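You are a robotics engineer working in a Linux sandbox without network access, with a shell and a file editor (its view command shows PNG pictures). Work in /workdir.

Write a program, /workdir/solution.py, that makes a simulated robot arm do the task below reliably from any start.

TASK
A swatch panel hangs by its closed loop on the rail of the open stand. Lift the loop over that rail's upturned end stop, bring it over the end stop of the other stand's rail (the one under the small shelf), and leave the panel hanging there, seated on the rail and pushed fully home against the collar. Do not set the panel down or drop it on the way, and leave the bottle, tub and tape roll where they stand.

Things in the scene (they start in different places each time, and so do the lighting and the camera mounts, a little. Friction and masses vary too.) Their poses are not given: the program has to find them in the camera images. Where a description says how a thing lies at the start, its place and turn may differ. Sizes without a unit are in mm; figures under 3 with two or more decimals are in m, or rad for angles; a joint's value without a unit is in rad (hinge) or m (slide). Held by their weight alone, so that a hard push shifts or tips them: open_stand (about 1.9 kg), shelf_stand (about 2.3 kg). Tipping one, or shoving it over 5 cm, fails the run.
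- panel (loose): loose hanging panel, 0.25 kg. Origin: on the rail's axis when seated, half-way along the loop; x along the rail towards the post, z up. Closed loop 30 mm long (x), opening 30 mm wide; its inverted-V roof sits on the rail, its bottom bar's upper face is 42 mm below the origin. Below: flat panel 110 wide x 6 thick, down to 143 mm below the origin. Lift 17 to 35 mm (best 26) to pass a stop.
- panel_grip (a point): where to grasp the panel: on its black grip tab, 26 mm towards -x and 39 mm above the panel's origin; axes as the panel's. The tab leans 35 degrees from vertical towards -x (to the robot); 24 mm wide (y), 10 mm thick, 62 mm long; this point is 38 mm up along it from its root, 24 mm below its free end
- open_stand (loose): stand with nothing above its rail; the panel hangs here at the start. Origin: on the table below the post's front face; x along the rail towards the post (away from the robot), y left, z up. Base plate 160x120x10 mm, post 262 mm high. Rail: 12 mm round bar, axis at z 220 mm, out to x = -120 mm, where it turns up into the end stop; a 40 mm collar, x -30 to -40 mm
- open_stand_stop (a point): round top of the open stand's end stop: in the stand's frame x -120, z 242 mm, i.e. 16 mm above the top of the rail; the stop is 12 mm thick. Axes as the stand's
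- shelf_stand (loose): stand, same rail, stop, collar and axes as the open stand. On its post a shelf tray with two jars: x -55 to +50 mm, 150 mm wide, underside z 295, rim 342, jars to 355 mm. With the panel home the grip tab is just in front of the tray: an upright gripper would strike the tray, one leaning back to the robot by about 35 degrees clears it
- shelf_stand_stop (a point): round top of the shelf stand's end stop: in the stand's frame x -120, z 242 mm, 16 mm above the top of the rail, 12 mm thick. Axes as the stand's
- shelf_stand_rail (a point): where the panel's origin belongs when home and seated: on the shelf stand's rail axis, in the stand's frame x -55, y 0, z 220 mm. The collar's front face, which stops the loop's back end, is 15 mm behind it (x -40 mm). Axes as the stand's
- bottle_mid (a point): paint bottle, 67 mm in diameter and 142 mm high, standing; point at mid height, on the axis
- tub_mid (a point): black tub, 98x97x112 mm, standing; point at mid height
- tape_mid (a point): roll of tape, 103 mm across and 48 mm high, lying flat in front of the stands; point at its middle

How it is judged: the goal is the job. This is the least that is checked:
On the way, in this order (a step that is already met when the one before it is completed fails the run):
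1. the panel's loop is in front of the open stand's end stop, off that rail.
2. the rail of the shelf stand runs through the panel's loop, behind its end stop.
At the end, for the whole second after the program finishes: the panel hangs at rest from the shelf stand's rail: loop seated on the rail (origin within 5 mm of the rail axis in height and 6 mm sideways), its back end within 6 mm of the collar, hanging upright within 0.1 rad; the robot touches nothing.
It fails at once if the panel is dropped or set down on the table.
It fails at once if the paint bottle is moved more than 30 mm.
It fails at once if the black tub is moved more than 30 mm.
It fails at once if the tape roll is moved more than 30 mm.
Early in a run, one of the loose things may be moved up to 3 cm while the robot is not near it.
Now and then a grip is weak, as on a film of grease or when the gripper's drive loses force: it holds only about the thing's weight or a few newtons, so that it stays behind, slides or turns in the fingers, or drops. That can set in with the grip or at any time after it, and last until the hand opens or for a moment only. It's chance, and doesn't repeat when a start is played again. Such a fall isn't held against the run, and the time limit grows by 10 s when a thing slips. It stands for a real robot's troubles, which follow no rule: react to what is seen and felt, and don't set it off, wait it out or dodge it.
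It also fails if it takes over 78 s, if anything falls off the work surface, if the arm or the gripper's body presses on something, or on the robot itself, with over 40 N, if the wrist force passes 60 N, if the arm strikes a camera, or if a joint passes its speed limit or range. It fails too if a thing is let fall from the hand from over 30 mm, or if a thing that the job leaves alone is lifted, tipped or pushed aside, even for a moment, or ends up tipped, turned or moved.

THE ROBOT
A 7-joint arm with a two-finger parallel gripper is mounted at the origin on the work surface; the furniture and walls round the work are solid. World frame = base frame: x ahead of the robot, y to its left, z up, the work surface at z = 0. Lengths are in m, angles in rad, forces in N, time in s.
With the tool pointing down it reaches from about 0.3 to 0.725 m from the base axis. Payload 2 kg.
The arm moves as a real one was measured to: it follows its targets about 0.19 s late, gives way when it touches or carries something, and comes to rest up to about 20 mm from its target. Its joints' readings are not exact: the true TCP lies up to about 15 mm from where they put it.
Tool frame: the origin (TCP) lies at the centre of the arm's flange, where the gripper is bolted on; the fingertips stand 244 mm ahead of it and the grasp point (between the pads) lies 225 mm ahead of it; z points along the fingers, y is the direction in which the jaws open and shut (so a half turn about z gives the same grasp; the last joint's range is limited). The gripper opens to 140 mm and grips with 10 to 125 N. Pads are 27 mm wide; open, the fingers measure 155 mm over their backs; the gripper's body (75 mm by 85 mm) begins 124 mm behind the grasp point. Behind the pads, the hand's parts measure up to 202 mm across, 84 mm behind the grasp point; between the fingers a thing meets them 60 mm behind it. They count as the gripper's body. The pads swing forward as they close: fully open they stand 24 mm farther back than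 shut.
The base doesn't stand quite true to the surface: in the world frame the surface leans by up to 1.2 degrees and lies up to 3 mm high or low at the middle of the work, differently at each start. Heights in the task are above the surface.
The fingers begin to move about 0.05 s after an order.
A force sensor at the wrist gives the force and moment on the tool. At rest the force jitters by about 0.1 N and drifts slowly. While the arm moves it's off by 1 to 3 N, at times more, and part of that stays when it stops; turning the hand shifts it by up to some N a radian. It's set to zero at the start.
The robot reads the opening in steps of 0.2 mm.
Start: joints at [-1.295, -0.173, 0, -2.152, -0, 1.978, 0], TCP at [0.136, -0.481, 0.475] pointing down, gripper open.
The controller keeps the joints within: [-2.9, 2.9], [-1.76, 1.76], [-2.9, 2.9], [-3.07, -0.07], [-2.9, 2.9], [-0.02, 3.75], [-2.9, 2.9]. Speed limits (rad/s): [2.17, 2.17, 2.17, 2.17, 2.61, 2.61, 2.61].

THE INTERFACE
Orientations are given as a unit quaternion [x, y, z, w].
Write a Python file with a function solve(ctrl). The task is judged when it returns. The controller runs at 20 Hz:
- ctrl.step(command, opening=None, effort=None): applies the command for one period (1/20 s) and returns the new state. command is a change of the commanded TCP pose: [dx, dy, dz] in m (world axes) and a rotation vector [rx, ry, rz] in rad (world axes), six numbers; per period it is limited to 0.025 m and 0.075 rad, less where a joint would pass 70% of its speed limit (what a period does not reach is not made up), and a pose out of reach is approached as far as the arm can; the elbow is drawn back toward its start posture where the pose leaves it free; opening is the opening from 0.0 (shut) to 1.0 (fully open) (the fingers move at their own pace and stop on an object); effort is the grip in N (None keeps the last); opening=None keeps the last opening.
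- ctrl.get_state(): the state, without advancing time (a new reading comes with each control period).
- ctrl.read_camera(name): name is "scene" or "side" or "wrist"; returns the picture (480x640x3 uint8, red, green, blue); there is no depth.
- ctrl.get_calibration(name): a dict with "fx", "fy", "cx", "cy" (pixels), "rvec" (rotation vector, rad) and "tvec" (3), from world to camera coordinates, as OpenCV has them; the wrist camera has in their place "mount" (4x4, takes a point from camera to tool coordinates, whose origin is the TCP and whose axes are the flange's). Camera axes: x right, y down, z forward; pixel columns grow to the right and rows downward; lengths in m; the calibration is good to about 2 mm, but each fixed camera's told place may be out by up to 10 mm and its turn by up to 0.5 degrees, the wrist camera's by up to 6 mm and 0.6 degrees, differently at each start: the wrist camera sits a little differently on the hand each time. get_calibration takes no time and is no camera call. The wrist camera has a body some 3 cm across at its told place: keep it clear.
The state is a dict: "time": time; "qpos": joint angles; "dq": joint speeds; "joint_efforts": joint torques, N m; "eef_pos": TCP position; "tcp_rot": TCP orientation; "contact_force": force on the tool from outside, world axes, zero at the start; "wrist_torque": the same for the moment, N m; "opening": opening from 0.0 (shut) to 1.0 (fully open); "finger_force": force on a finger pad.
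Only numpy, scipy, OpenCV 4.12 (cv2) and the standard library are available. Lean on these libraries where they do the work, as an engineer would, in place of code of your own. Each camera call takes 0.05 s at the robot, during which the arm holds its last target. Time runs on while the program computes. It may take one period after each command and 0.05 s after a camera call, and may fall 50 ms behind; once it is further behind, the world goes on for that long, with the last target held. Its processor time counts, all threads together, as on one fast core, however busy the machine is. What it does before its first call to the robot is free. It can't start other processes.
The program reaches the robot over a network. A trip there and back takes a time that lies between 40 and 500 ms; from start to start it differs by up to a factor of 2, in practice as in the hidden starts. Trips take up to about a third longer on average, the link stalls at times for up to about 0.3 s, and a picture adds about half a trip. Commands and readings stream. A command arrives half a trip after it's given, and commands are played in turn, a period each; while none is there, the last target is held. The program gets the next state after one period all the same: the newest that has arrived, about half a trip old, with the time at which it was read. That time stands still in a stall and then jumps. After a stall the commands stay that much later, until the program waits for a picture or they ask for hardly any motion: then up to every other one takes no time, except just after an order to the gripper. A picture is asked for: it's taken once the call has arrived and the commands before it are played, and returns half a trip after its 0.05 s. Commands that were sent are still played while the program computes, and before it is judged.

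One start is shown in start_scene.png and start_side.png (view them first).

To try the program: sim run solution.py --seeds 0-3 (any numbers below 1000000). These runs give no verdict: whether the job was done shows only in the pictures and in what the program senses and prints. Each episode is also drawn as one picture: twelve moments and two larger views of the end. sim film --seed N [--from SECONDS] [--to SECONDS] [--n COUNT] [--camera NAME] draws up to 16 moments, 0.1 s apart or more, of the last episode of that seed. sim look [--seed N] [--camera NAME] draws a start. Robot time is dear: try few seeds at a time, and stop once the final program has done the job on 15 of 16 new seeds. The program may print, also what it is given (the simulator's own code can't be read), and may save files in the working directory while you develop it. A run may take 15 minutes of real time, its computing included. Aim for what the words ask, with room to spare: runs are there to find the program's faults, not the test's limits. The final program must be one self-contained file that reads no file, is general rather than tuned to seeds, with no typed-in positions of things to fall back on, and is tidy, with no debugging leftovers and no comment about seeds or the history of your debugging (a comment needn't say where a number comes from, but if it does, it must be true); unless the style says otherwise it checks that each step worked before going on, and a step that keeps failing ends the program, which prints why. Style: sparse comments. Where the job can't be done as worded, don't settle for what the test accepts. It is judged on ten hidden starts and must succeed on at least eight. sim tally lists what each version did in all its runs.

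```bash
cd /workdir; ls -la; sim --help; nproc; python3 -c "import cv2,scipy,numpy;print(cv2.__version__,scipy.__version__,numpy.__version__)"
```

View /workdir/start_scene.png

View /workdir/start_side.png

```text
total 1000
drwxr-xr-x  3 agent agent   4096 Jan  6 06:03 .
drwxr-xr-x 23 root  root    4096 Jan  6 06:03 ..
drwxr-xr-x  2 agent agent   4096 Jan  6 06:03 pics
-rw-r--r--  1 agent agent 504459 Jan  1  1970 start_scene.png
-rw-r--r--  1 agent agent 501874 Jan  1  1970 start_side.png
usage: sim [-h] {run,look,film,tally} ...

positional arguments:
  {run,look,film,tally}

options:
  -h, --help            show this help message and exit
4
4.12.0 1.16.1 2.3.5
```

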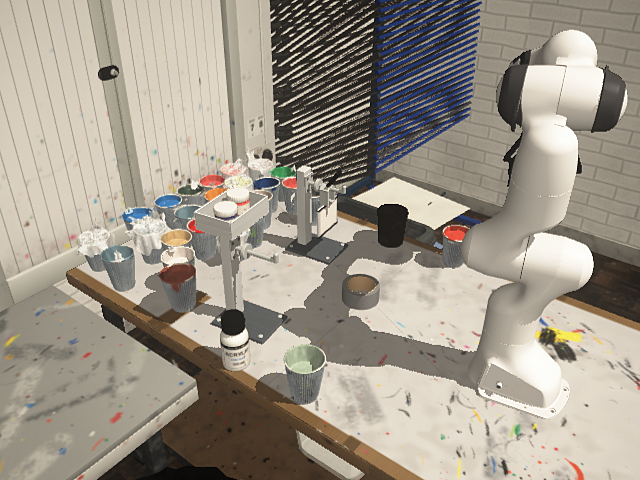

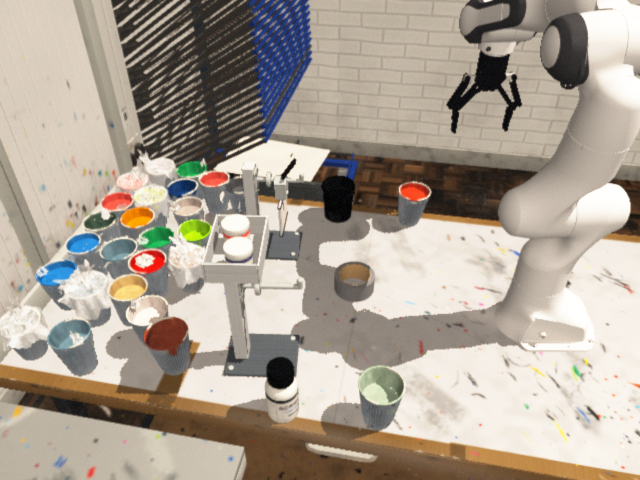

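```bash
cd /workdir; for c in run look film tally; do sim $c --help; done; ls pics; sim tally
```

```bash
cd /workdir; for s in 1 2 3; do sim look --seed $s; done; sim look --seed 1 --camera wrist; ls -R . 
```

```text
usage: sim run [-h] [--seeds SEEDS] [--film] program

positional arguments:
  program

options:
  -h, --help     show this help message and exit
  --seeds SEEDS
  --film
usage: sim look [-h] [--seed SEED] [--camera CAMERA]

options:
  -h, --help       show this help message and exit
  --seed SEED
  --camera CAMERA
usage: sim film [-h] [--seed SEED] [--from START] [--to STOP] [--n N]
                [--camera CAMERA]

options:
  -h, --help       show this help message and exit
  --seed SEED
  --from START
  --to STOP
  --n N
  --camera CAMERA
usage: sim tally [-h] [program]

positional arguments:
  program

options:
  -h, --help  show this help message and exit
no runs yet
```

```text
picture: /workdir/pics/look_1.png
picture: /workdir/pics/look_2.png
picture: /workdir/pics/look_3.png
picture: /workdir/pics/look_4.png
.:
pics
start_scene.png
start_side.png

./pics:
look_1.png
look_2.png
look_3.png
look_4.png
```

View /workdir/pics/look_1.png

View /workdir/pics/look_2.png

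View /workdir/pics/look_3.png

View /workdir/pics/look_4.png

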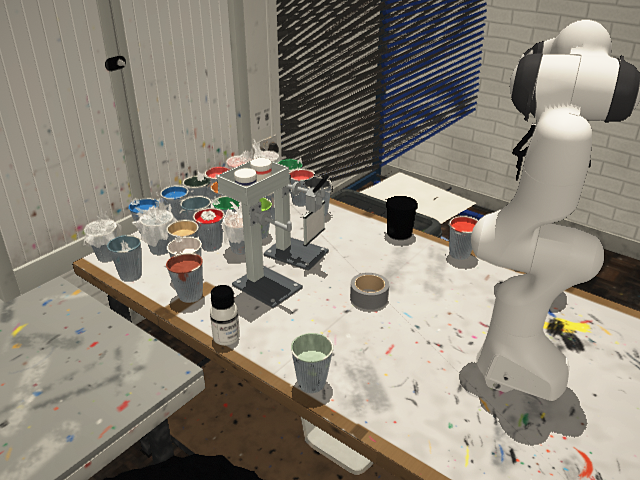

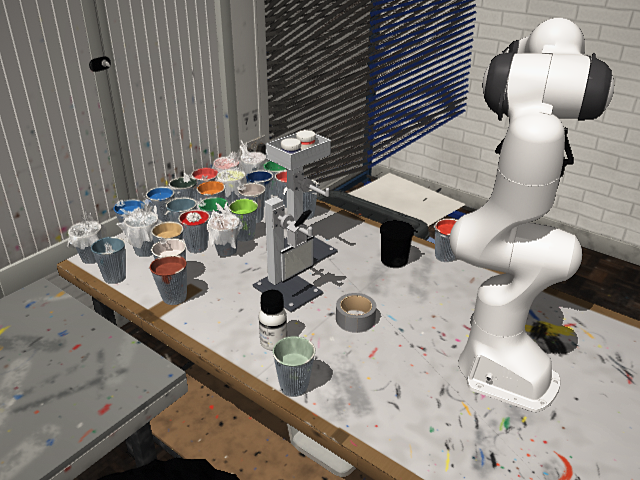

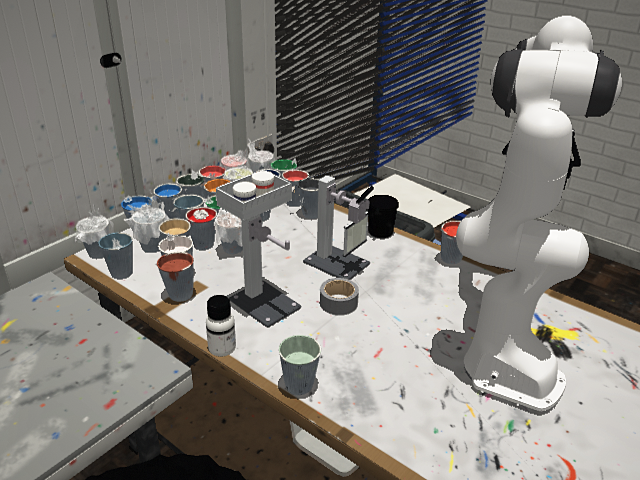

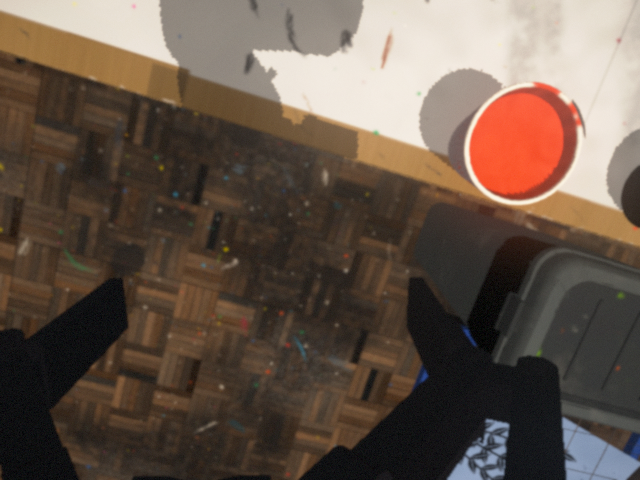

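```bash
cd /workdir; mkdir -p dev data; cat > dev/probe0.py <<'E'
import numpy as np, cv2, pickle, time, os
def solve(ctrl):
    np.set_printoptions(precision=4,suppress=True)
    s=ctrl.get_state(); print(s)
    d={}
    for n in ['scene','side','wrist']:
        c=ctrl.get_calibration(n); print(n,c)
        d[n]=(ctrl.read_camera(n),c)
        print(ctrl.get_state()['time'])
    for i in range(5):
        print(ctrl.step([0]*6)['time'])
    print(os.getcwd())
    pickle.dump(d,open('data/p0_%d.pkl'%int(time.time()*1000),'wb'))
E
sim run dev/probe0.py --seeds 1; ls data pics
```

```text
seed 1: ran (2.07 s)
  peaks (forces smoothed over 0.04 s; joint_speed as a share of its limit): {'wrist_N': 0.06, 'joint_speed': 0.0}
  printed:
    {'time': 0.0, 'qpos': array([-1.295 , -0.1706,  0.    , -2.1526,  0.    ,  1.9784, -0.    ]), 'dq': array([-0.003 , -0.0001,  0.0039,  0.0034,  0.002 ,  0.0036,  0.0019]), 'joint_efforts': array([  0.4102, -26.1217,   0.3254,  24.2374,   0.6851,   2.6465,
            -0.0289]), 'eef_pos': array([ 0.1362, -0.4813,  0.4733]), 'tcp_rot': array([ 0.7976, -0.6032, -0.0014, -0.0011]), 'contact_force': array([0., 0., 0.]), 'wrist_torque': array([ 0.0023, -0.0052,  0.0015]), 'finger_force': 0.0, 'opening': 0.9999428571428571}
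    scene {'fx': 603.6622452992868, 'fy': 603.6622452992868, 'cx': 315.363929261523, 'cy': 232.2878619250637, 'rvec': array([ 0.8343, -2.3584,  1.3126]), 'tvec': array([0.4511, 0.3057, 1.4011])}
    0.1167
    side {'fx': 563.310425706982, 'fy': 563.310425706982, 'cx': 311.66066805380206, 'cy': 243.12989139536006, 'rvec': array([ 0.2921, -2.7539,  1.3123]), 'tvec': array([0.5044, 0.2   , 1.365 ])}
    0.2833
    wrist {'fx': 429.4568339016336, 'fy': 429.4568339016336, 'cx': 320.20150481143617, 'cy': 233.60883757690365, 'mount': array([[ 0.0002,  0.9678,  0.2517, -0.0849],
           [-1.    ,  0.0003, -0.0003, -0.0237],
           [-0.0004, -0.2517,  0.9678,  0.0203],
           [ 0.    ,  0.    ,  0.    ,  1.    ]])}
    0.4417
    0.4917
    0.5417
    0.5833
    0.6417
    0.6917
    /workdir
seed 1 drawn, picture: /workdir/pics/film_1_1.png
1 run
data:
p0_1799215522130.pkl

pics:
film_1_1.png
look_1.png
look_2.png
look_3.png
look_4.png
```

```bash
cd /workdir; cat > dev/v0.py <<'E'
import pickle,glob,cv2,numpy as np
d=pickle.load(open(glob.glob('data/p0_*')[0],'rb'))
ims=[]
for n,(x0,y0) in [('scene',(190,130)),('side',(170,130))]:
    im,c=d[n]; im=im[:,:,::-1].copy()
    K=np.array([[c['fx'],0,c['cx']],[0,c['fy'],c['cy']],[0,0,1]])
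    R=cv2.Rodrigues(c['rvec'])[0]; print(-R.T@c['tvec'])
    big=cv2.resize(im,None,fx=4,fy=4,interpolation=cv2.INTER_CUBIC)
    for x in np.arange(.3,.91,.1):
        for y in np.arange(-.4,.41,.1):
            p=cv2.projectPoints(np.array([[x,y,0.]]),c['rvec'],c['tvec'],K,None)[0].ravel()
            p=((p+.5)*4-.5).astype(int)
            cv2.circle(big,tuple(map(int,p)),3,(0,0,255),-1); cv2.putText(big,'%.1f,%.1f'%(x,y),tuple(map(int,p)),0,.4,(255,0,0))
    ims.append(big[y0*4:(y0+240)*4,x0*4:(x0+220)*4])
cv2.imwrite('pics/t.png',np.hstack(ims))
E
python3 dev/v0.py
```

View /workdir/pics/t.png

```text
[-0.28430986  1.08820564  0.99744747]
[0.31573994 1.01873998 1.01001837]
```

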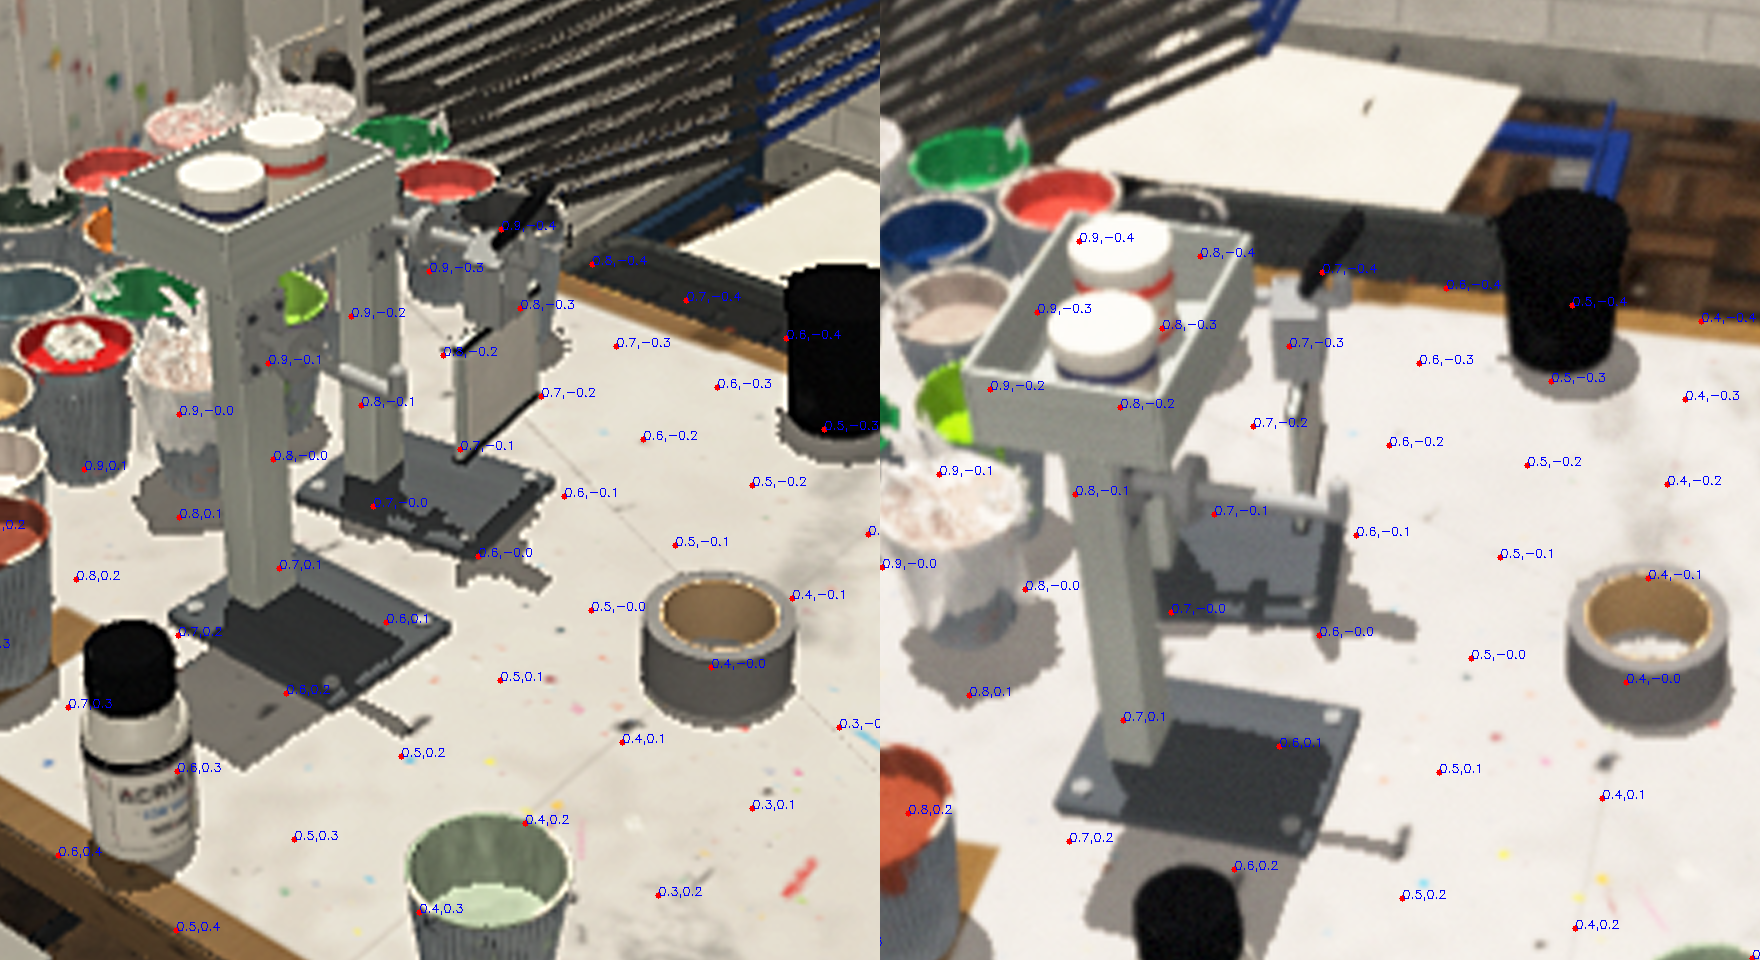

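```bash
cd /workdir; cat > dev/probe1.py <<'E'
import numpy as np, cv2, pickle, time
from scipy.spatial.transform import Rotation as Rot
def hand(yaw,lean):
    return Rot.from_euler('z',yaw)*Rot.from_euler('y',-np.radians(lean))*Rot.from_euler('x',np.pi)
def solve(ctrl):
    s=ctrl.get_state(); log=[]; shots=[]
    cur=[s['eef_pos'].copy(),Rot.from_quat(s['tcp_rot'])]
    def step(p,R,**k):
        s=ctrl.step(np.r_[p-cur[0],(R*cur[1].inv()).as_rotvec()],**k); cur[:]=[p,R]
        log.append((p,R.as_quat(),s))
    def move(p,R,v=.3,w=.7):
        p0,R0=cur; rv=(R*R0.inv()).as_rotvec(); p=np.array(p)
        n=int(max(np.linalg.norm(p-p0)/v,np.linalg.norm(rv)/w,.4)*20*1.5)
        for i in range(1,n+1):
            u=i/n; u=u*u*(3-2*u); step(p0+u*(p-p0),Rot.from_rotvec(u*rv)*R0)
        for i in range(14): step(p,R)
    def shot(names=('wrist',)):
        for n in names:
            im=ctrl.read_camera(n); step(*cur)
            shots.append((n,im,ctrl.get_calibration(n),ctrl.get_state()))
        s=ctrl.get_state()
        print(round(s['time'],2),np.round(s['eef_pos']-cur[0],4),np.round(np.degrees((Rot.from_quat(s['tcp_rot'])*cur[1].inv()).as_rotvec()),2),np.round(s['qpos'],2),np.round(s['contact_force'],2))
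    shot(('scene','side'))
    for p,yaw,lean in [((.33,0,.55),0,25),((.33,0,.45),0,35),((.38,-.08,.45),0,35),((.38,.10,.45),0,35),((.38,.25,.42),-.7,45),((.36,.1,.32),0,65),((.36,-.08,.32),0,65),((.42,-.25,.42),.7,45),((.5,.0,.66),0,5)]:
        move(p,hand(yaw,lean)); shot()
    pickle.dump((shots,log),open('data/survey.pkl','wb'))
E
sim run dev/probe1.py --seeds 1; python3 - <<'E'
import pickle,cv2,numpy as np
shots,log=pickle.load(open('/workdir/data/survey.pkl','rb'))
ims=[s[1][::-1,::-1,::-1] for s in shots if s[0]=='wrist']
cv2.imwrite('/workdir/pics/t.png',np.vstack([np.hstack(ims[i:i+3]) for i in (0,3,6)]))
E
```

View /workdir/pics/t.png

```text
seed 1: ran (22.8 s)
  peaks (forces smoothed over 0.04 s; joint_speed as a share of its limit): {'wrist_N': 1.97, 'joint_speed': 0.71}
  printed:
    0.38 [-0. -0.  0.] [-0. -0. -0.] [-1.3  -0.17 -0.   -2.15 -0.    1.98 -0.  ] [-0.    0.14 -0.08]
    4.21 [-0.0049 -0.0007 -0.0049] [0.09 0.37 0.86] [-0.27 -0.9   0.2  -2.64  0.26  2.16 -0.22] [0.01 2.33 0.14]
    5.73 [ 0.0002 -0.0015 -0.0024] [-1.08  1.11  0.57] [-0.15 -0.83  0.18 -2.91  0.26  2.67 -0.2 ] [-0.43  2.48  1.03]
    7.24 [-0.0044  0.002  -0.0045] [ 0.89  0.67 -0.6 ] [-0.15 -0.6  -0.03 -2.78  0.25  2.76 -0.37] [-0.3   2.21  0.67]
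    9.07 [-0.0021 -0.0022 -0.0036] [-0.46  0.52  0.54] [-0.09 -0.61  0.36 -2.76  0.13  2.77  0.15] [-0.56  2.44  0.64]
    11.48 [-0.0026 -0.0027 -0.0043] [-0.56 -0.31  1.05] [-0.52 -0.66  1.09 -2.52 -0.26  2.46  1.41] [-0.17  1.78  0.91]
    14.05 [0.006  0.029  0.0198] [ 1.39  2.38 -4.3 ] [-0.99 -0.66  1.36 -2.92 -0.03  3.73  0.78] [-1.15  2.46  0.62]
    15.89 [0.0081 0.0709 0.0556] [ 1.79  4.59 -5.01] [-0.35 -0.31  0.31 -2.98 -0.06  3.73  0.17] [-1.46  2.08  0.5 ]
    18.46 [-0.0143  0.1437  0.0238] [  1.87  -5.31 -18.33] [ 0.62 -0.2  -1.09 -2.25 -2.2   3.73  1.52] [-1.38  1.73  1.15]
    21.42 [-0.0814  0.0205 -0.1915] [ -3.1  -31.95   4.13] [-0.84 -0.22  0.77 -2.07 -2.88  3.74  2.86] [-0.28  2.19  0.66]
seed 1 drawn, picture: /workdir/pics/film_2_1.png
1 run
```

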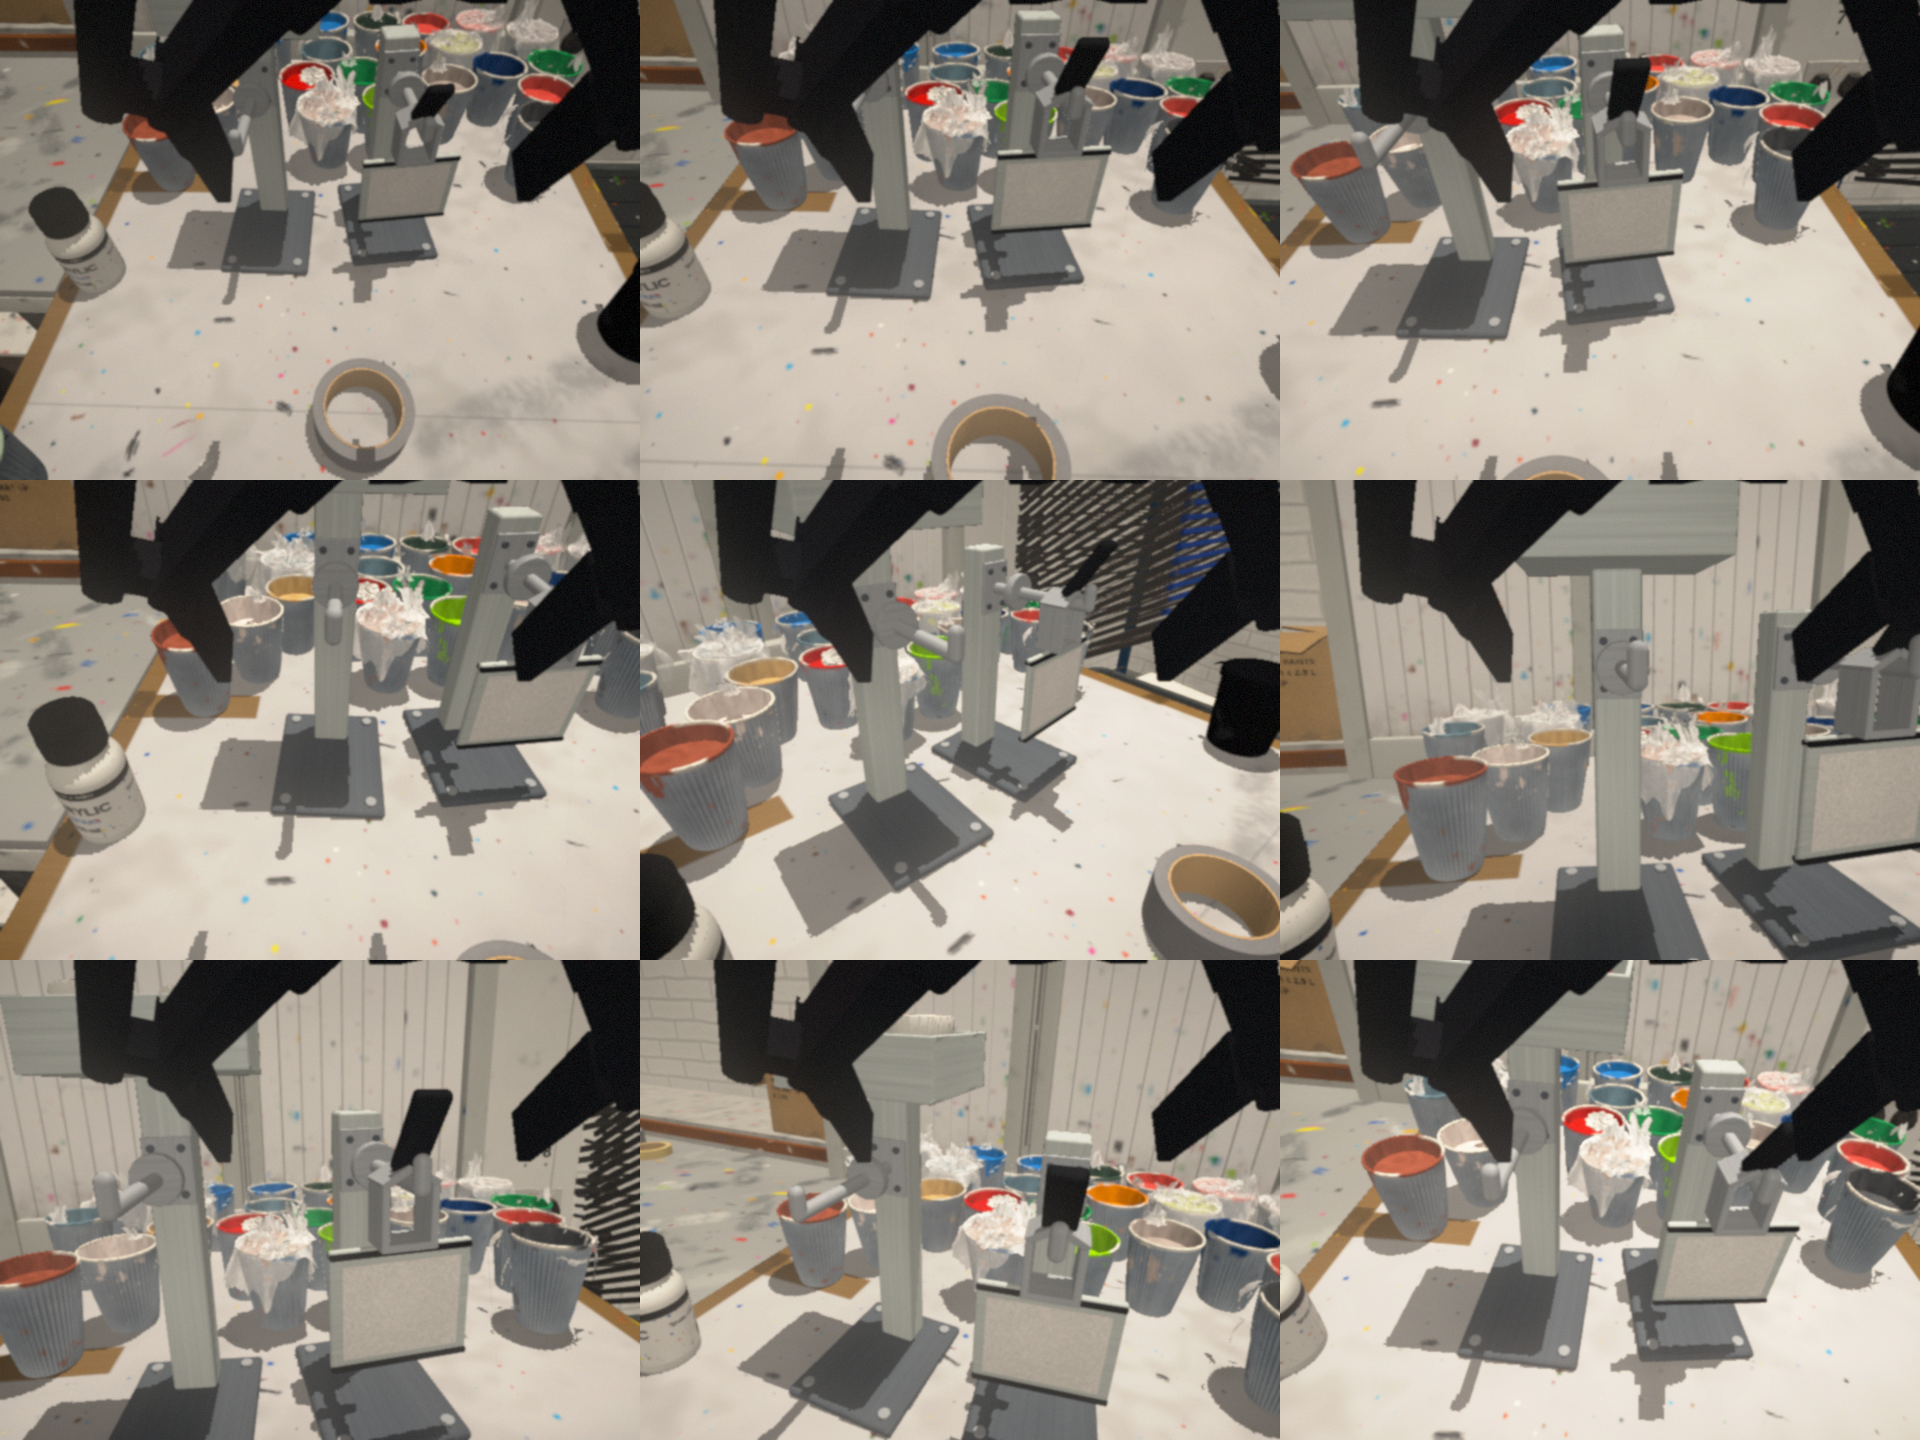

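```bash
cd /workdir; python3 - <<'E'
import pickle,cv2,numpy as np
shots,log=pickle.load(open('/workdir/data/survey.pkl','rb'))
ims=[s[1][::-1,::-1,::-1] for s in shots if s[0]=='wrist']
def z(i,x0,y0,w,h,f=3): return cv2.resize(ims[i][y0:y0+h,x0:x0+w],None,fx=f,fy=f,interpolation=cv2.INTER_CUBIC)
cv2.imwrite('pics/t.png',np.hstack([z(2,240,10,200,340),z(3,240,10,200,340),z(4,270,10,200,340)]))
cv2.imwrite('pics/t2.png',np.hstack([z(6,300,110,200,340),z(7,310,130,200,340),z(6,50,110,200,340)]))
E
```

View /workdir/pics/t.png

View /workdir/pics/t2.png

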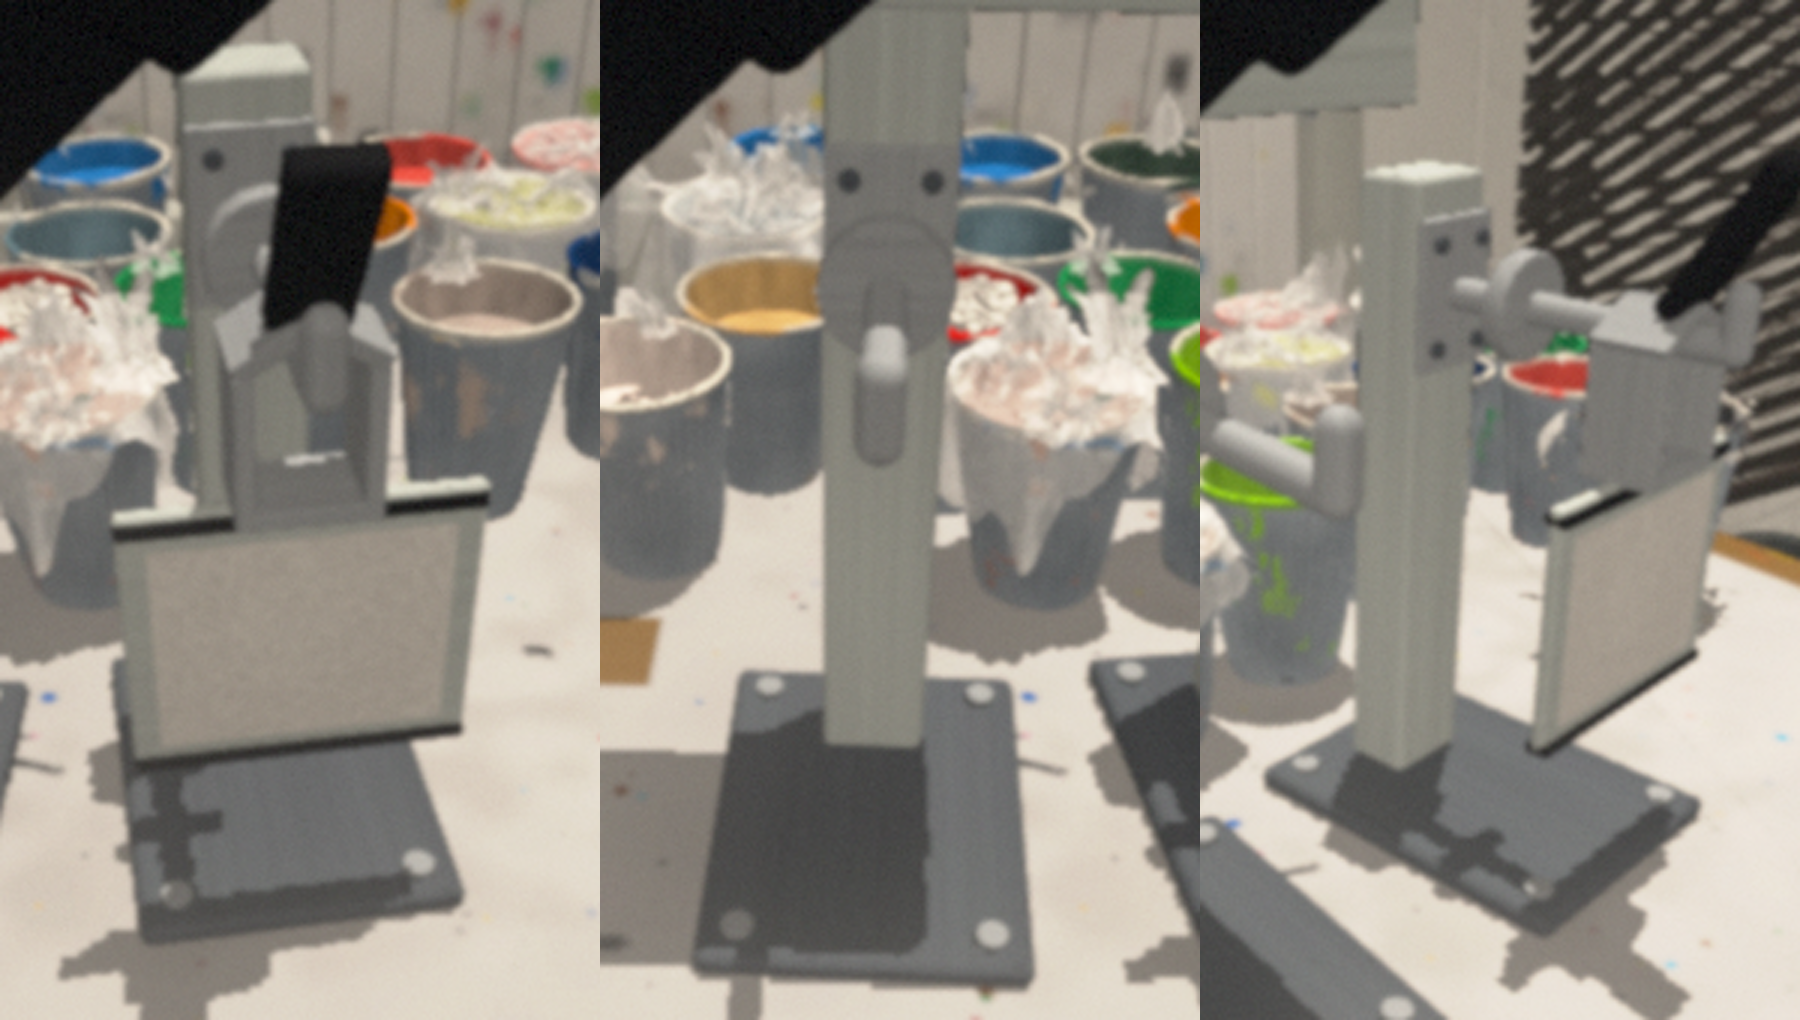

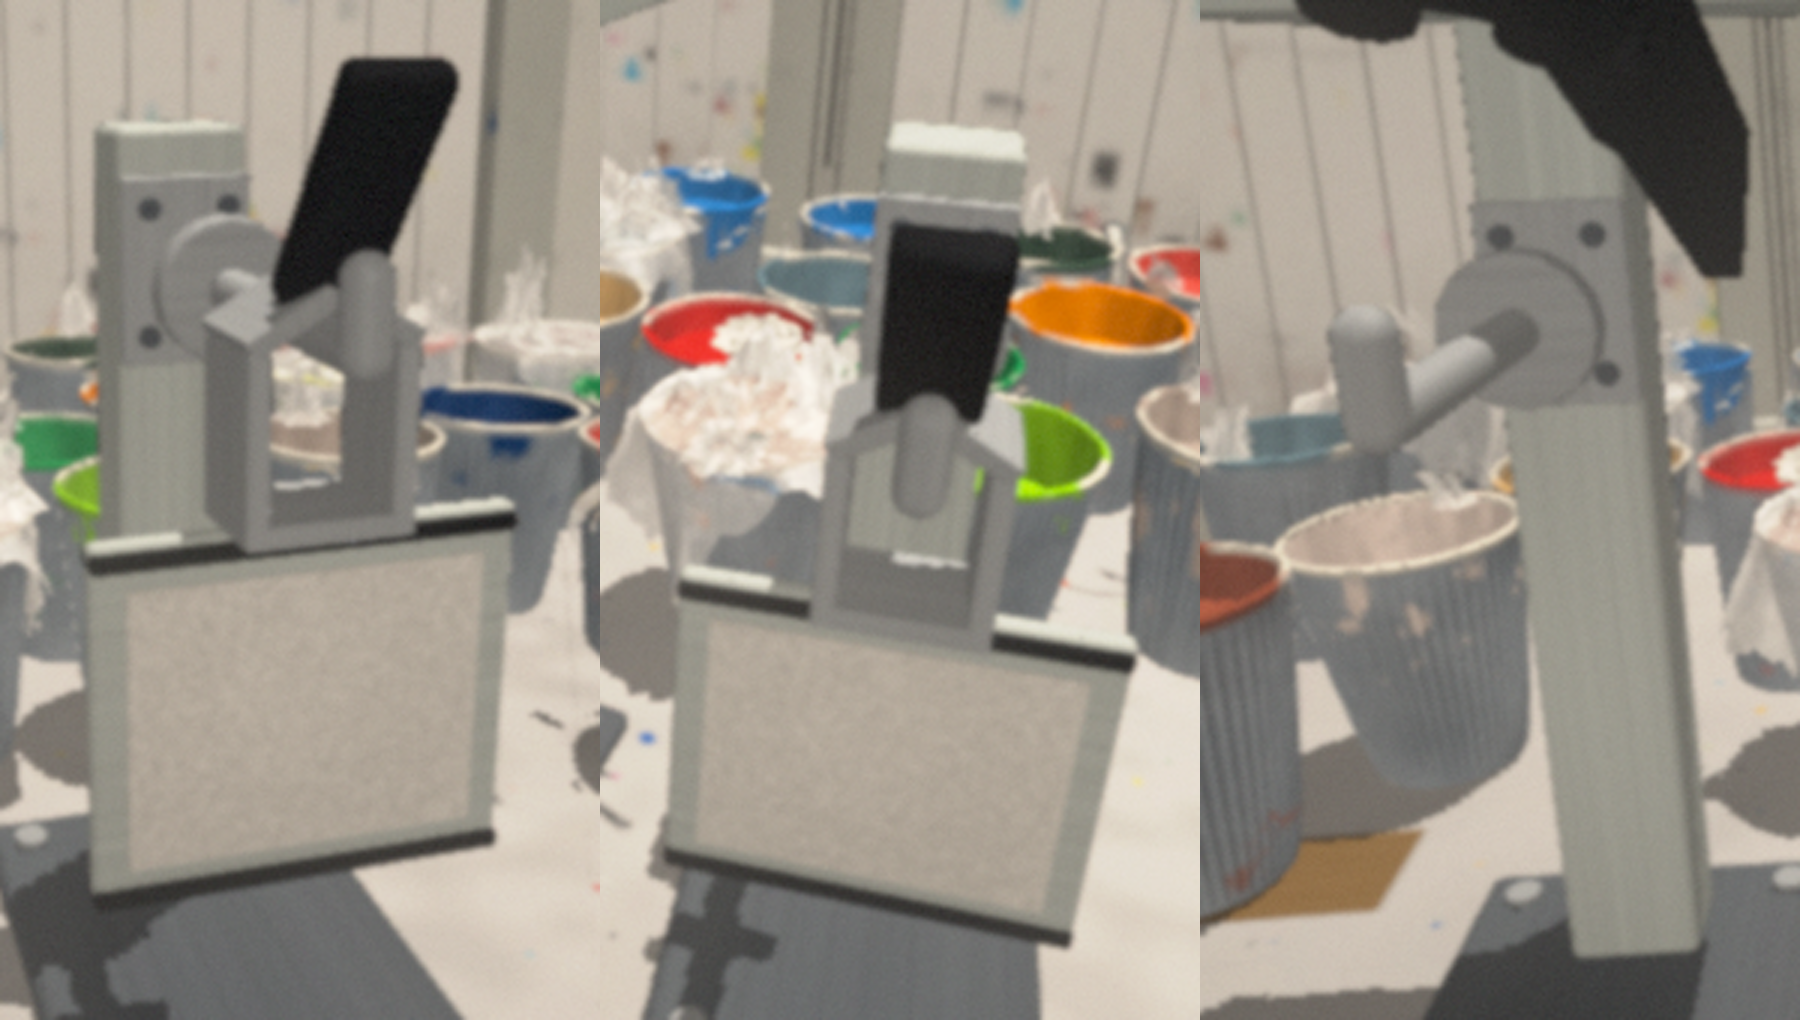

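```bash
cd /workdir; python3 - <<'E'
import pickle,cv2,numpy as np
from scipy.spatial.transform import Rotation as Rot
np.set_printoptions(precision=2,suppress=True,linewidth=200)
shots,log=pickle.load(open('/workdir/data/survey.pkl','rb'))
for p,q,s in log[55:170]:
    print('%.2f'%s['time'],p*1000,(s['eef_pos']-p)*1000,np.degrees((Rot.from_quat(s['tcp_rot'])*Rot.from_quat(q).inv()).as_rotvec()),s['contact_force'])
try:
    import matplotlib; print('mpl')
except Exception as e: print(e)
E
```

```text
3.08 [327.36  -6.55 548.96] [-12.86 -30.53  -6.3 ] [ 0.84  2.22 -4.66] [-0.11  2.1   0.27]
3.13 [328.5   -3.73 549.41] [-12.34 -25.84  -5.93] [ 0.57  1.9  -3.84] [-0.29  2.55  1.11]
3.18 [329.32  -1.68 549.73] [-11.97 -22.11  -5.62] [ 0.39  1.62 -3.18] [-0.01  2.45  0.55]
3.23 [329.83  -0.42 549.93] [-11.39 -18.24  -5.33] [ 0.24  1.34 -2.49] [ 0.44  2.72 -0.03]
3.28 [330.   0. 550.] [-10.56 -14.26  -5.06] [ 0.14  1.07 -1.78] [0.21 2.88 0.51]
3.33 [330.   0. 550.] [ -9.62 -10.56  -4.88] [ 0.07  0.83 -1.1 ] [-0.67  2.52  0.13]
3.38 [330.   0. 550.] [-8.85 -7.93 -4.82] [ 0.04  0.66 -0.61] [-0.28  2.55  0.5 ]
3.43 [330.   0. 550.] [-7.82 -4.92 -4.86] [ 0.02  0.5  -0.04] [0.16 2.58 0.93]
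3.48 [330.   0. 550.] [-7.16 -3.24 -4.96] [0.01 0.42 0.27] [0.36 2.65 0.75]
3.53 [330.   0. 550.] [-6.35 -1.51 -5.18] [0.04 0.35 0.55] [-0.18  2.86  0.25]
3.58 [330.   0. 550.] [-5.9  -0.71 -5.37] [0.05 0.33 0.67] [0.43 2.69 0.34]
3.62 [330.   0. 550.] [-5.53 -0.21 -5.55] [0.03 0.33 0.75] [0.4  2.52 0.17]
3.68 [330.   0. 550.] [-5.27 -0.1  -5.64] [0.01 0.34 0.78] [0.25 2.44 0.22]
3.73 [330.   0. 550.] [-5.16 -0.23 -5.64] [-0.    0.35  0.8 ] [0.06 2.37 0.2 ]
3.77 [330.   0. 550.] [-5.11 -0.4  -5.58] [-0.    0.35  0.8 ] [0.14 2.45 0.22]
3.83 [330.   0. 550.] [-5.08 -0.61 -5.47] [0.   0.35 0.81] [0.01 2.5  0.03]
3.88 [330.   0. 550.] [-5.07 -0.75 -5.36] [0.02 0.35 0.81] [0.17 2.45 0.24]
3.92 [330.   0. 550.] [-5.07 -0.81 -5.27] [0.03 0.35 0.82] [0.03 2.35 0.37]
3.98 [330.   0. 550.] [-5.06 -0.85 -5.15] [0.04 0.36 0.83] [-0.02  2.63  0.35]
4.21 [330.   0. 550.] [-4.95 -0.7  -4.85] [0.09 0.37 0.86] [0.01 2.33 0.14]
4.26 [330.     0.   548.03] [-4.9  -0.63 -2.88] [0.14 0.57 0.88] [-0.07  2.22  0.27]
4.30 [330.     0.   542.59] [-4.86 -0.58  2.54] [0.17 1.11 0.9 ] [-0.27  2.56  0.34]
4.36 [330.     0.   534.38] [-4.81 -0.55 10.71] [0.18 1.94 0.91] [-0.18  2.67  0.22]
4.41 [330.     0.   524.07] [-4.74 -0.59 21.03] [0.14 2.96 0.9 ] [-0.51  2.43  0.43]
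4.46 [330.     0.   512.38] [-4.43 -0.61 32.86] [0.1  4.02 0.88] [-0.72  2.12  0.61]
4.51 [330.   0. 500.] [-3.68 -0.6  45.03] [0.09 4.92 0.86] [-0.43  2.29  1.62]
4.56 [330.     0.   487.62] [-2.56 -0.66 55.59] [0.08 5.55 0.83] [-0.07  2.56  2.66]
4.61 [330.     0.   475.93] [-1.25 -0.85 62.99] [-0.01  5.92  0.8 ] [0.   2.22 3.24]
4.66 [330.     0.   465.62] [ 0.09 -1.14 66.24] [-0.16  6.03  0.76] [0.32 1.98 2.35]
4.71 [330.     0.   457.41] [ 1.29 -1.43 64.89] [-0.37  5.86  0.71] [0.68 1.37 1.61]
4.76 [330.     0.   451.97] [ 2.22 -1.65 58.88] [-0.62  5.39  0.68] [0.29 1.72 1.82]
4.80 [330.   0. 450.] [ 2.7  -1.76 50.44] [-0.82  4.76  0.66] [0.22 2.27 1.47]
4.86 [330.   0. 450.] [ 2.84 -1.72 35.62] [-0.99  3.66  0.64] [0.29 2.48 0.38]
4.91 [330.   0. 450.] [ 2.53 -1.56 23.66] [-1.05  2.87  0.61] [-0.41  2.   -0.65]
4.95 [330.   0. 450.] [ 2.04 -1.37 14.88] [-1.08  2.36  0.6 ] [-0.55  1.59 -1.04]
5.01 [330.   0. 450.] [ 1.21 -1.14  5.31] [-1.11  1.94  0.6 ] [-0.68  2.31 -0.92]
5.05 [330.   0. 450.] [ 0.7  -1.03  0.77] [-1.13  1.79  0.62] [-1.01  2.44 -1.02]
5.11 [330.   0. 450.] [ 0.22 -0.97 -2.58] [-1.14  1.65  0.64] [-0.36  2.43 -0.3 ]
5.16 [330.   0. 450.] [ 0.02 -1.   -3.33] [-1.13  1.52  0.63] [-0.68  2.3   0.43]
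5.20 [330.   0. 450.] [ 0.07 -1.04 -3.12] [-1.12  1.41  0.63] [-0.37  2.69  1.26]
5.26 [330.   0. 450.] [ 0.16 -1.16 -2.76] [-1.12  1.26  0.6 ] [-0.35  2.87  1.02]
5.31 [330.   0. 450.] [ 0.2  -1.28 -2.6 ] [-1.12  1.19  0.59] [-0.47  2.64  1.03]
5.36 [330.   0. 450.] [ 0.22 -1.36 -2.52] [-1.11  1.15  0.57] [-0.35  2.56  0.97]
5.40 [330.   0. 450.] [ 0.23 -1.41 -2.46] [-1.11  1.13  0.57] [-0.37  2.36  0.96]
5.45 [330.   0. 450.] [ 0.23 -1.45 -2.43] [-1.1   1.12  0.56] [-0.48  2.37  0.89]
5.51 [330.   0. 450.] [ 0.24 -1.47 -2.41] [-1.1   1.12  0.56] [-0.3   2.43  0.97]
5.73 [330.   0. 450.] [ 0.24 -1.46 -2.38] [-1.08  1.11  0.57] [-0.43  2.48  1.03]
5.78 [330.98  -1.57 450.  ] [-0.75  0.11 -2.37] [-1.08  1.1   0.57] [-0.36  2.44  0.9 ]
5.83 [333.7   -5.93 450.  ] [-3.47  4.47 -2.38] [-1.08  1.11  0.57] [-0.4   2.19  1.14]
5.88 [337.81 -12.5  450.  ] [-7.58 11.04 -2.38] [-1.08  1.11  0.57] [-0.53  2.56  0.96]
5.93 [342.96 -20.74 450.  ] [-12.72  19.16  -2.33] [-1.07  1.09  0.55] [-0.43  2.58  0.83]
5.98 [348.81 -30.09 450.  ] [-18.55  28.01  -2.14] [-1.01  1.02  0.49] [-1.24  2.73  0.69]
6.03 [355. -40. 450.] [-24.63  36.55  -1.79] [-0.85  0.86  0.31] [-0.73  2.84  1.34]
6.08 [361.19 -49.91 450.  ] [-30.42  43.81  -1.55] [-0.55  0.61 -0.03] [-0.22  3.1   1.25]
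6.13 [367.04 -59.26 450.  ] [-35.29  49.06  -1.51] [-0.23  0.34 -0.31] [-0.86  3.8   0.44]
6.17 [372.19 -67.5  450.  ] [-38.96  52.71  -1.47] [ 0.01  0.13 -0.42] [-1.53  3.29  0.68]
6.23 [376.3  -74.07 450.  ] [-39.83  51.25  -1.24] [ 0.33 -0.13 -0.47] [-1.37  3.84  0.68]
6.28 [379.02 -78.43 450.  ] [-38.7   47.51  -0.91] [ 0.58 -0.31 -0.47] [-1.13  2.94  0.34]
6.33 [380. -80. 450.] [-35.04  40.31  -0.57] [ 0.82 -0.42 -0.48] [-1.17  2.57  0.24]
6.38 [380. -80. 450.] [-29.88  31.34  -0.34] [ 1.01 -0.46 -0.5 ] [-1.04  2.26  0.81]
6.43 [380. -80. 450.] [-24.57  22.75  -0.36] [ 1.15 -0.42 -0.56] [0.22 2.38 1.11]
6.48 [380. -80. 450.] [-19.49  15.2   -0.74] [ 1.25 -0.3  -0.64] [0.29 0.87 0.45]
6.53 [380. -80. 450.] [-15.     9.31  -1.45] [ 1.32 -0.13 -0.74] [0.25 1.16 0.79]
6.58 [380. -80. 450.] [-11.87   5.9   -2.22] [ 1.36  0.04 -0.8 ] [-0.16  1.43  1.03]
6.63 [380. -80. 450.] [-8.51  3.17 -3.28] [ 1.36  0.27 -0.86] [0.47 1.33 0.84]
6.68 [380. -80. 450.] [-6.54  2.26 -4.04] [ 1.34  0.43 -0.89] [-0.29  1.52  0.62]
6.73 [380. -80. 450.] [-5.3   2.04 -4.52] [ 1.29  0.55 -0.86] [-0.21  2.05  0.82]
6.78 [380. -80. 450.] [-4.7   1.99 -4.76] [ 1.25  0.62 -0.82] [-0.23  2.31  0.59]
6.83 [380. -80. 450.] [-4.53  1.99 -4.75] [ 1.2   0.64 -0.79] [-0.27  2.34  0.9 ]
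6.88 [380. -80. 450.] [-4.48  2.02 -4.66] [ 1.15  0.64 -0.76] [-0.3   2.57  0.77]
6.93 [380. -80. 450.] [-4.45  2.05 -4.61] [ 1.11  0.64 -0.73] [-0.41  2.48  0.66]
6.98 [380. -80. 450.] [-4.43  2.08 -4.57] [ 1.07  0.64 -0.7 ] [-0.32  2.35  0.76]
7.03 [380. -80. 450.] [-4.41  2.11 -4.55] [ 1.04  0.64 -0.68] [-0.35  2.4   0.94]
7.24 [380. -80. 450.] [-4.42  1.99 -4.52] [ 0.89  0.67 -0.6 ] [-0.3   2.21  0.67]
7.29 [380.  -78.4 450. ] [-4.43  0.29 -4.52] [ 0.88  0.67 -0.6 ] [-0.33  2.05  0.89]
7.34 [380.   -73.83 450.  ] [-4.44 -4.34 -4.52] [ 0.88  0.67 -0.6 ] [-0.42  2.4   0.88]
7.39 [380.   -66.67 450.  ] [ -4.45 -11.54  -4.52] [ 0.87  0.67 -0.6 ] [-0.45  2.08  0.85]
7.44 [380.   -57.28 450.  ] [ -4.45 -20.92  -4.53] [ 0.85  0.68 -0.58] [-0.66  2.11  1.  ]
7.49 [380.   -46.05 450.  ] [ -4.4  -31.92  -4.51] [ 0.81  0.68 -0.53] [-0.56  1.79  1.  ]
7.54 [380.   -33.33 450.  ] [ -4.22 -43.78  -4.51] [ 0.77  0.69 -0.38] [-0.93  1.21  0.88]
7.59 [380.   -19.51 450.  ] [ -3.78 -55.4   -4.47] [ 0.67  0.71 -0.1 ] [-0.68  0.55  0.5 ]
7.64 [380.    -4.94 450.  ] [ -2.96 -65.59  -4.38] [0.59 0.76 0.16] [-0.81 -0.15  0.94]
7.69 [380.  10. 450.] [ -1.74 -73.5   -4.25] [0.55 0.84 0.32] [-0.78 -0.31  0.66]
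7.74 [380.    24.94 450.  ] [ -0.22 -78.7   -4.07] [0.53 0.92 0.45] [-0.65 -0.4   2.02]
7.79 [380.    39.51 450.  ] [  1.38 -81.11  -3.96] [0.51 1.01 0.56] [-0.81  0.09  1.47]
7.84 [380.    53.33 450.  ] [  2.79 -80.89  -3.94] [0.5  1.08 0.67] [-0.66  2.04  1.2 ]
7.89 [380.    66.05 450.  ] [  3.76 -78.31  -4.03] [0.48 1.14 0.77] [0.05 1.7  0.47]
7.94 [380.    77.28 450.  ] [  4.15 -73.66  -4.28] [0.46 1.18 0.87] [0.76 1.68 1.93]
7.98 [380.    86.67 450.  ] [  4.02 -69.79  -4.62] [0.43 1.2  0.94] [-0.23  2.31  1.69]
8.04 [380.    93.83 450.  ] [  3.23 -58.99  -5.19] [0.37 1.21 1.01] [-0.91  2.76  0.32]
8.09 [380.   98.4 450. ] [  2.28 -49.15  -5.6 ] [0.3  1.2  1.05] [-0.49  3.    0.66]
8.14 [380. 100. 450.] [  1.27 -37.67  -5.87] [0.24 1.16 1.07] [-0.13  3.44  1.04]
8.18 [380. 100. 450.] [  0.49 -28.    -5.97] [0.18 1.11 1.08] [-0.44  3.22  0.42]
8.24 [380. 100. 450.] [ -0.49 -16.7   -5.96] [0.11 1.01 1.08] [-0.94  3.95  0.27]
8.29 [380. 100. 450.] [-1.19 -9.48 -5.81] [0.06 0.91 1.06] [-1.03  3.86  1.38]
8.34 [380. 100. 450.] [-1.69 -4.73 -5.64] [0.02 0.84 1.04] [-0.26  3.37  0.58]
8.39 [380. 100. 450.] [-1.95 -2.34 -5.45] [-0.01  0.79  1.  ] [-0.54  3.33  0.85]
8.43 [380. 100. 450.] [-2.01 -1.69 -5.31] [-0.03  0.76  0.95] [-0.51  2.91  0.68]
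8.48 [380. 100. 450.] [-2.01 -1.51 -5.27] [-0.08  0.74  0.88] [-0.48  2.21  0.56]
8.54 [380. 100. 450.] [-2.03 -1.34 -5.27] [-0.15  0.73  0.82] [-0.62  2.44  0.65]
8.59 [380. 100. 450.] [-2.03 -1.28 -5.27] [-0.22  0.72  0.77] [-0.55  2.44  0.68]
8.64 [380. 100. 450.] [-1.99 -1.37 -5.22] [-0.29  0.71  0.72] [-0.75  2.4   0.8 ]
8.69 [380. 100. 450.] [-1.93 -1.59 -5.12] [-0.36  0.69  0.66] [-0.62  2.2   0.49]
8.74 [380. 100. 450.] [-1.89 -1.85 -4.98] [-0.41  0.67  0.62] [-0.41  2.18  0.63]
8.79 [380. 100. 450.] [-1.87 -2.04 -4.78] [-0.44  0.65  0.59] [-0.38  2.57  0.68]
8.84 [380. 100. 450.] [-1.88 -2.18 -4.57] [-0.46  0.62  0.57] [-0.44  2.23  0.94]
9.07 [380. 100. 450.] [-2.08 -2.18 -3.62] [-0.46  0.52  0.54] [-0.56  2.44  0.64]
9.12 [380.   100.49 449.9 ] [-2.12 -2.62 -3.39] [-0.43  0.54  0.67] [-0.49  2.16  0.76]
9.17 [380.   101.91 449.62] [-2.15 -4.01 -3.04] [-0.38  0.63  1.06] [-0.58  2.01  0.78]
9.21 [380.   104.2  449.16] [-2.17 -6.27 -2.54] [-0.33  0.77  1.68] [-0.53  2.14  0.8 ]
9.27 [380.   107.29 448.54] [-2.19 -9.32 -1.84] [-0.27  0.96  2.48] [-0.32  2.29  0.7 ]
9.32 [380.   111.11 447.78] [ -2.22 -12.98  -1.06] [-0.19  1.2   3.41] [-0.51  2.42  0.75]
9.37 [380.   115.6  446.88] [ -2.26 -17.19  -0.19] [-0.08  1.47  4.38] [-0.4   2.11  0.93]
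9.42 [380.   120.69 445.86] [ -2.34 -21.76   0.76] [0.1  1.76 5.36] [-0.41  1.71  0.65]
9.47 [380.   126.31 444.74] [ -2.63 -25.87   1.62] [0.35 2.08 6.36] [-0.1   1.27  0.69]
No module named 'matplotlib'
```

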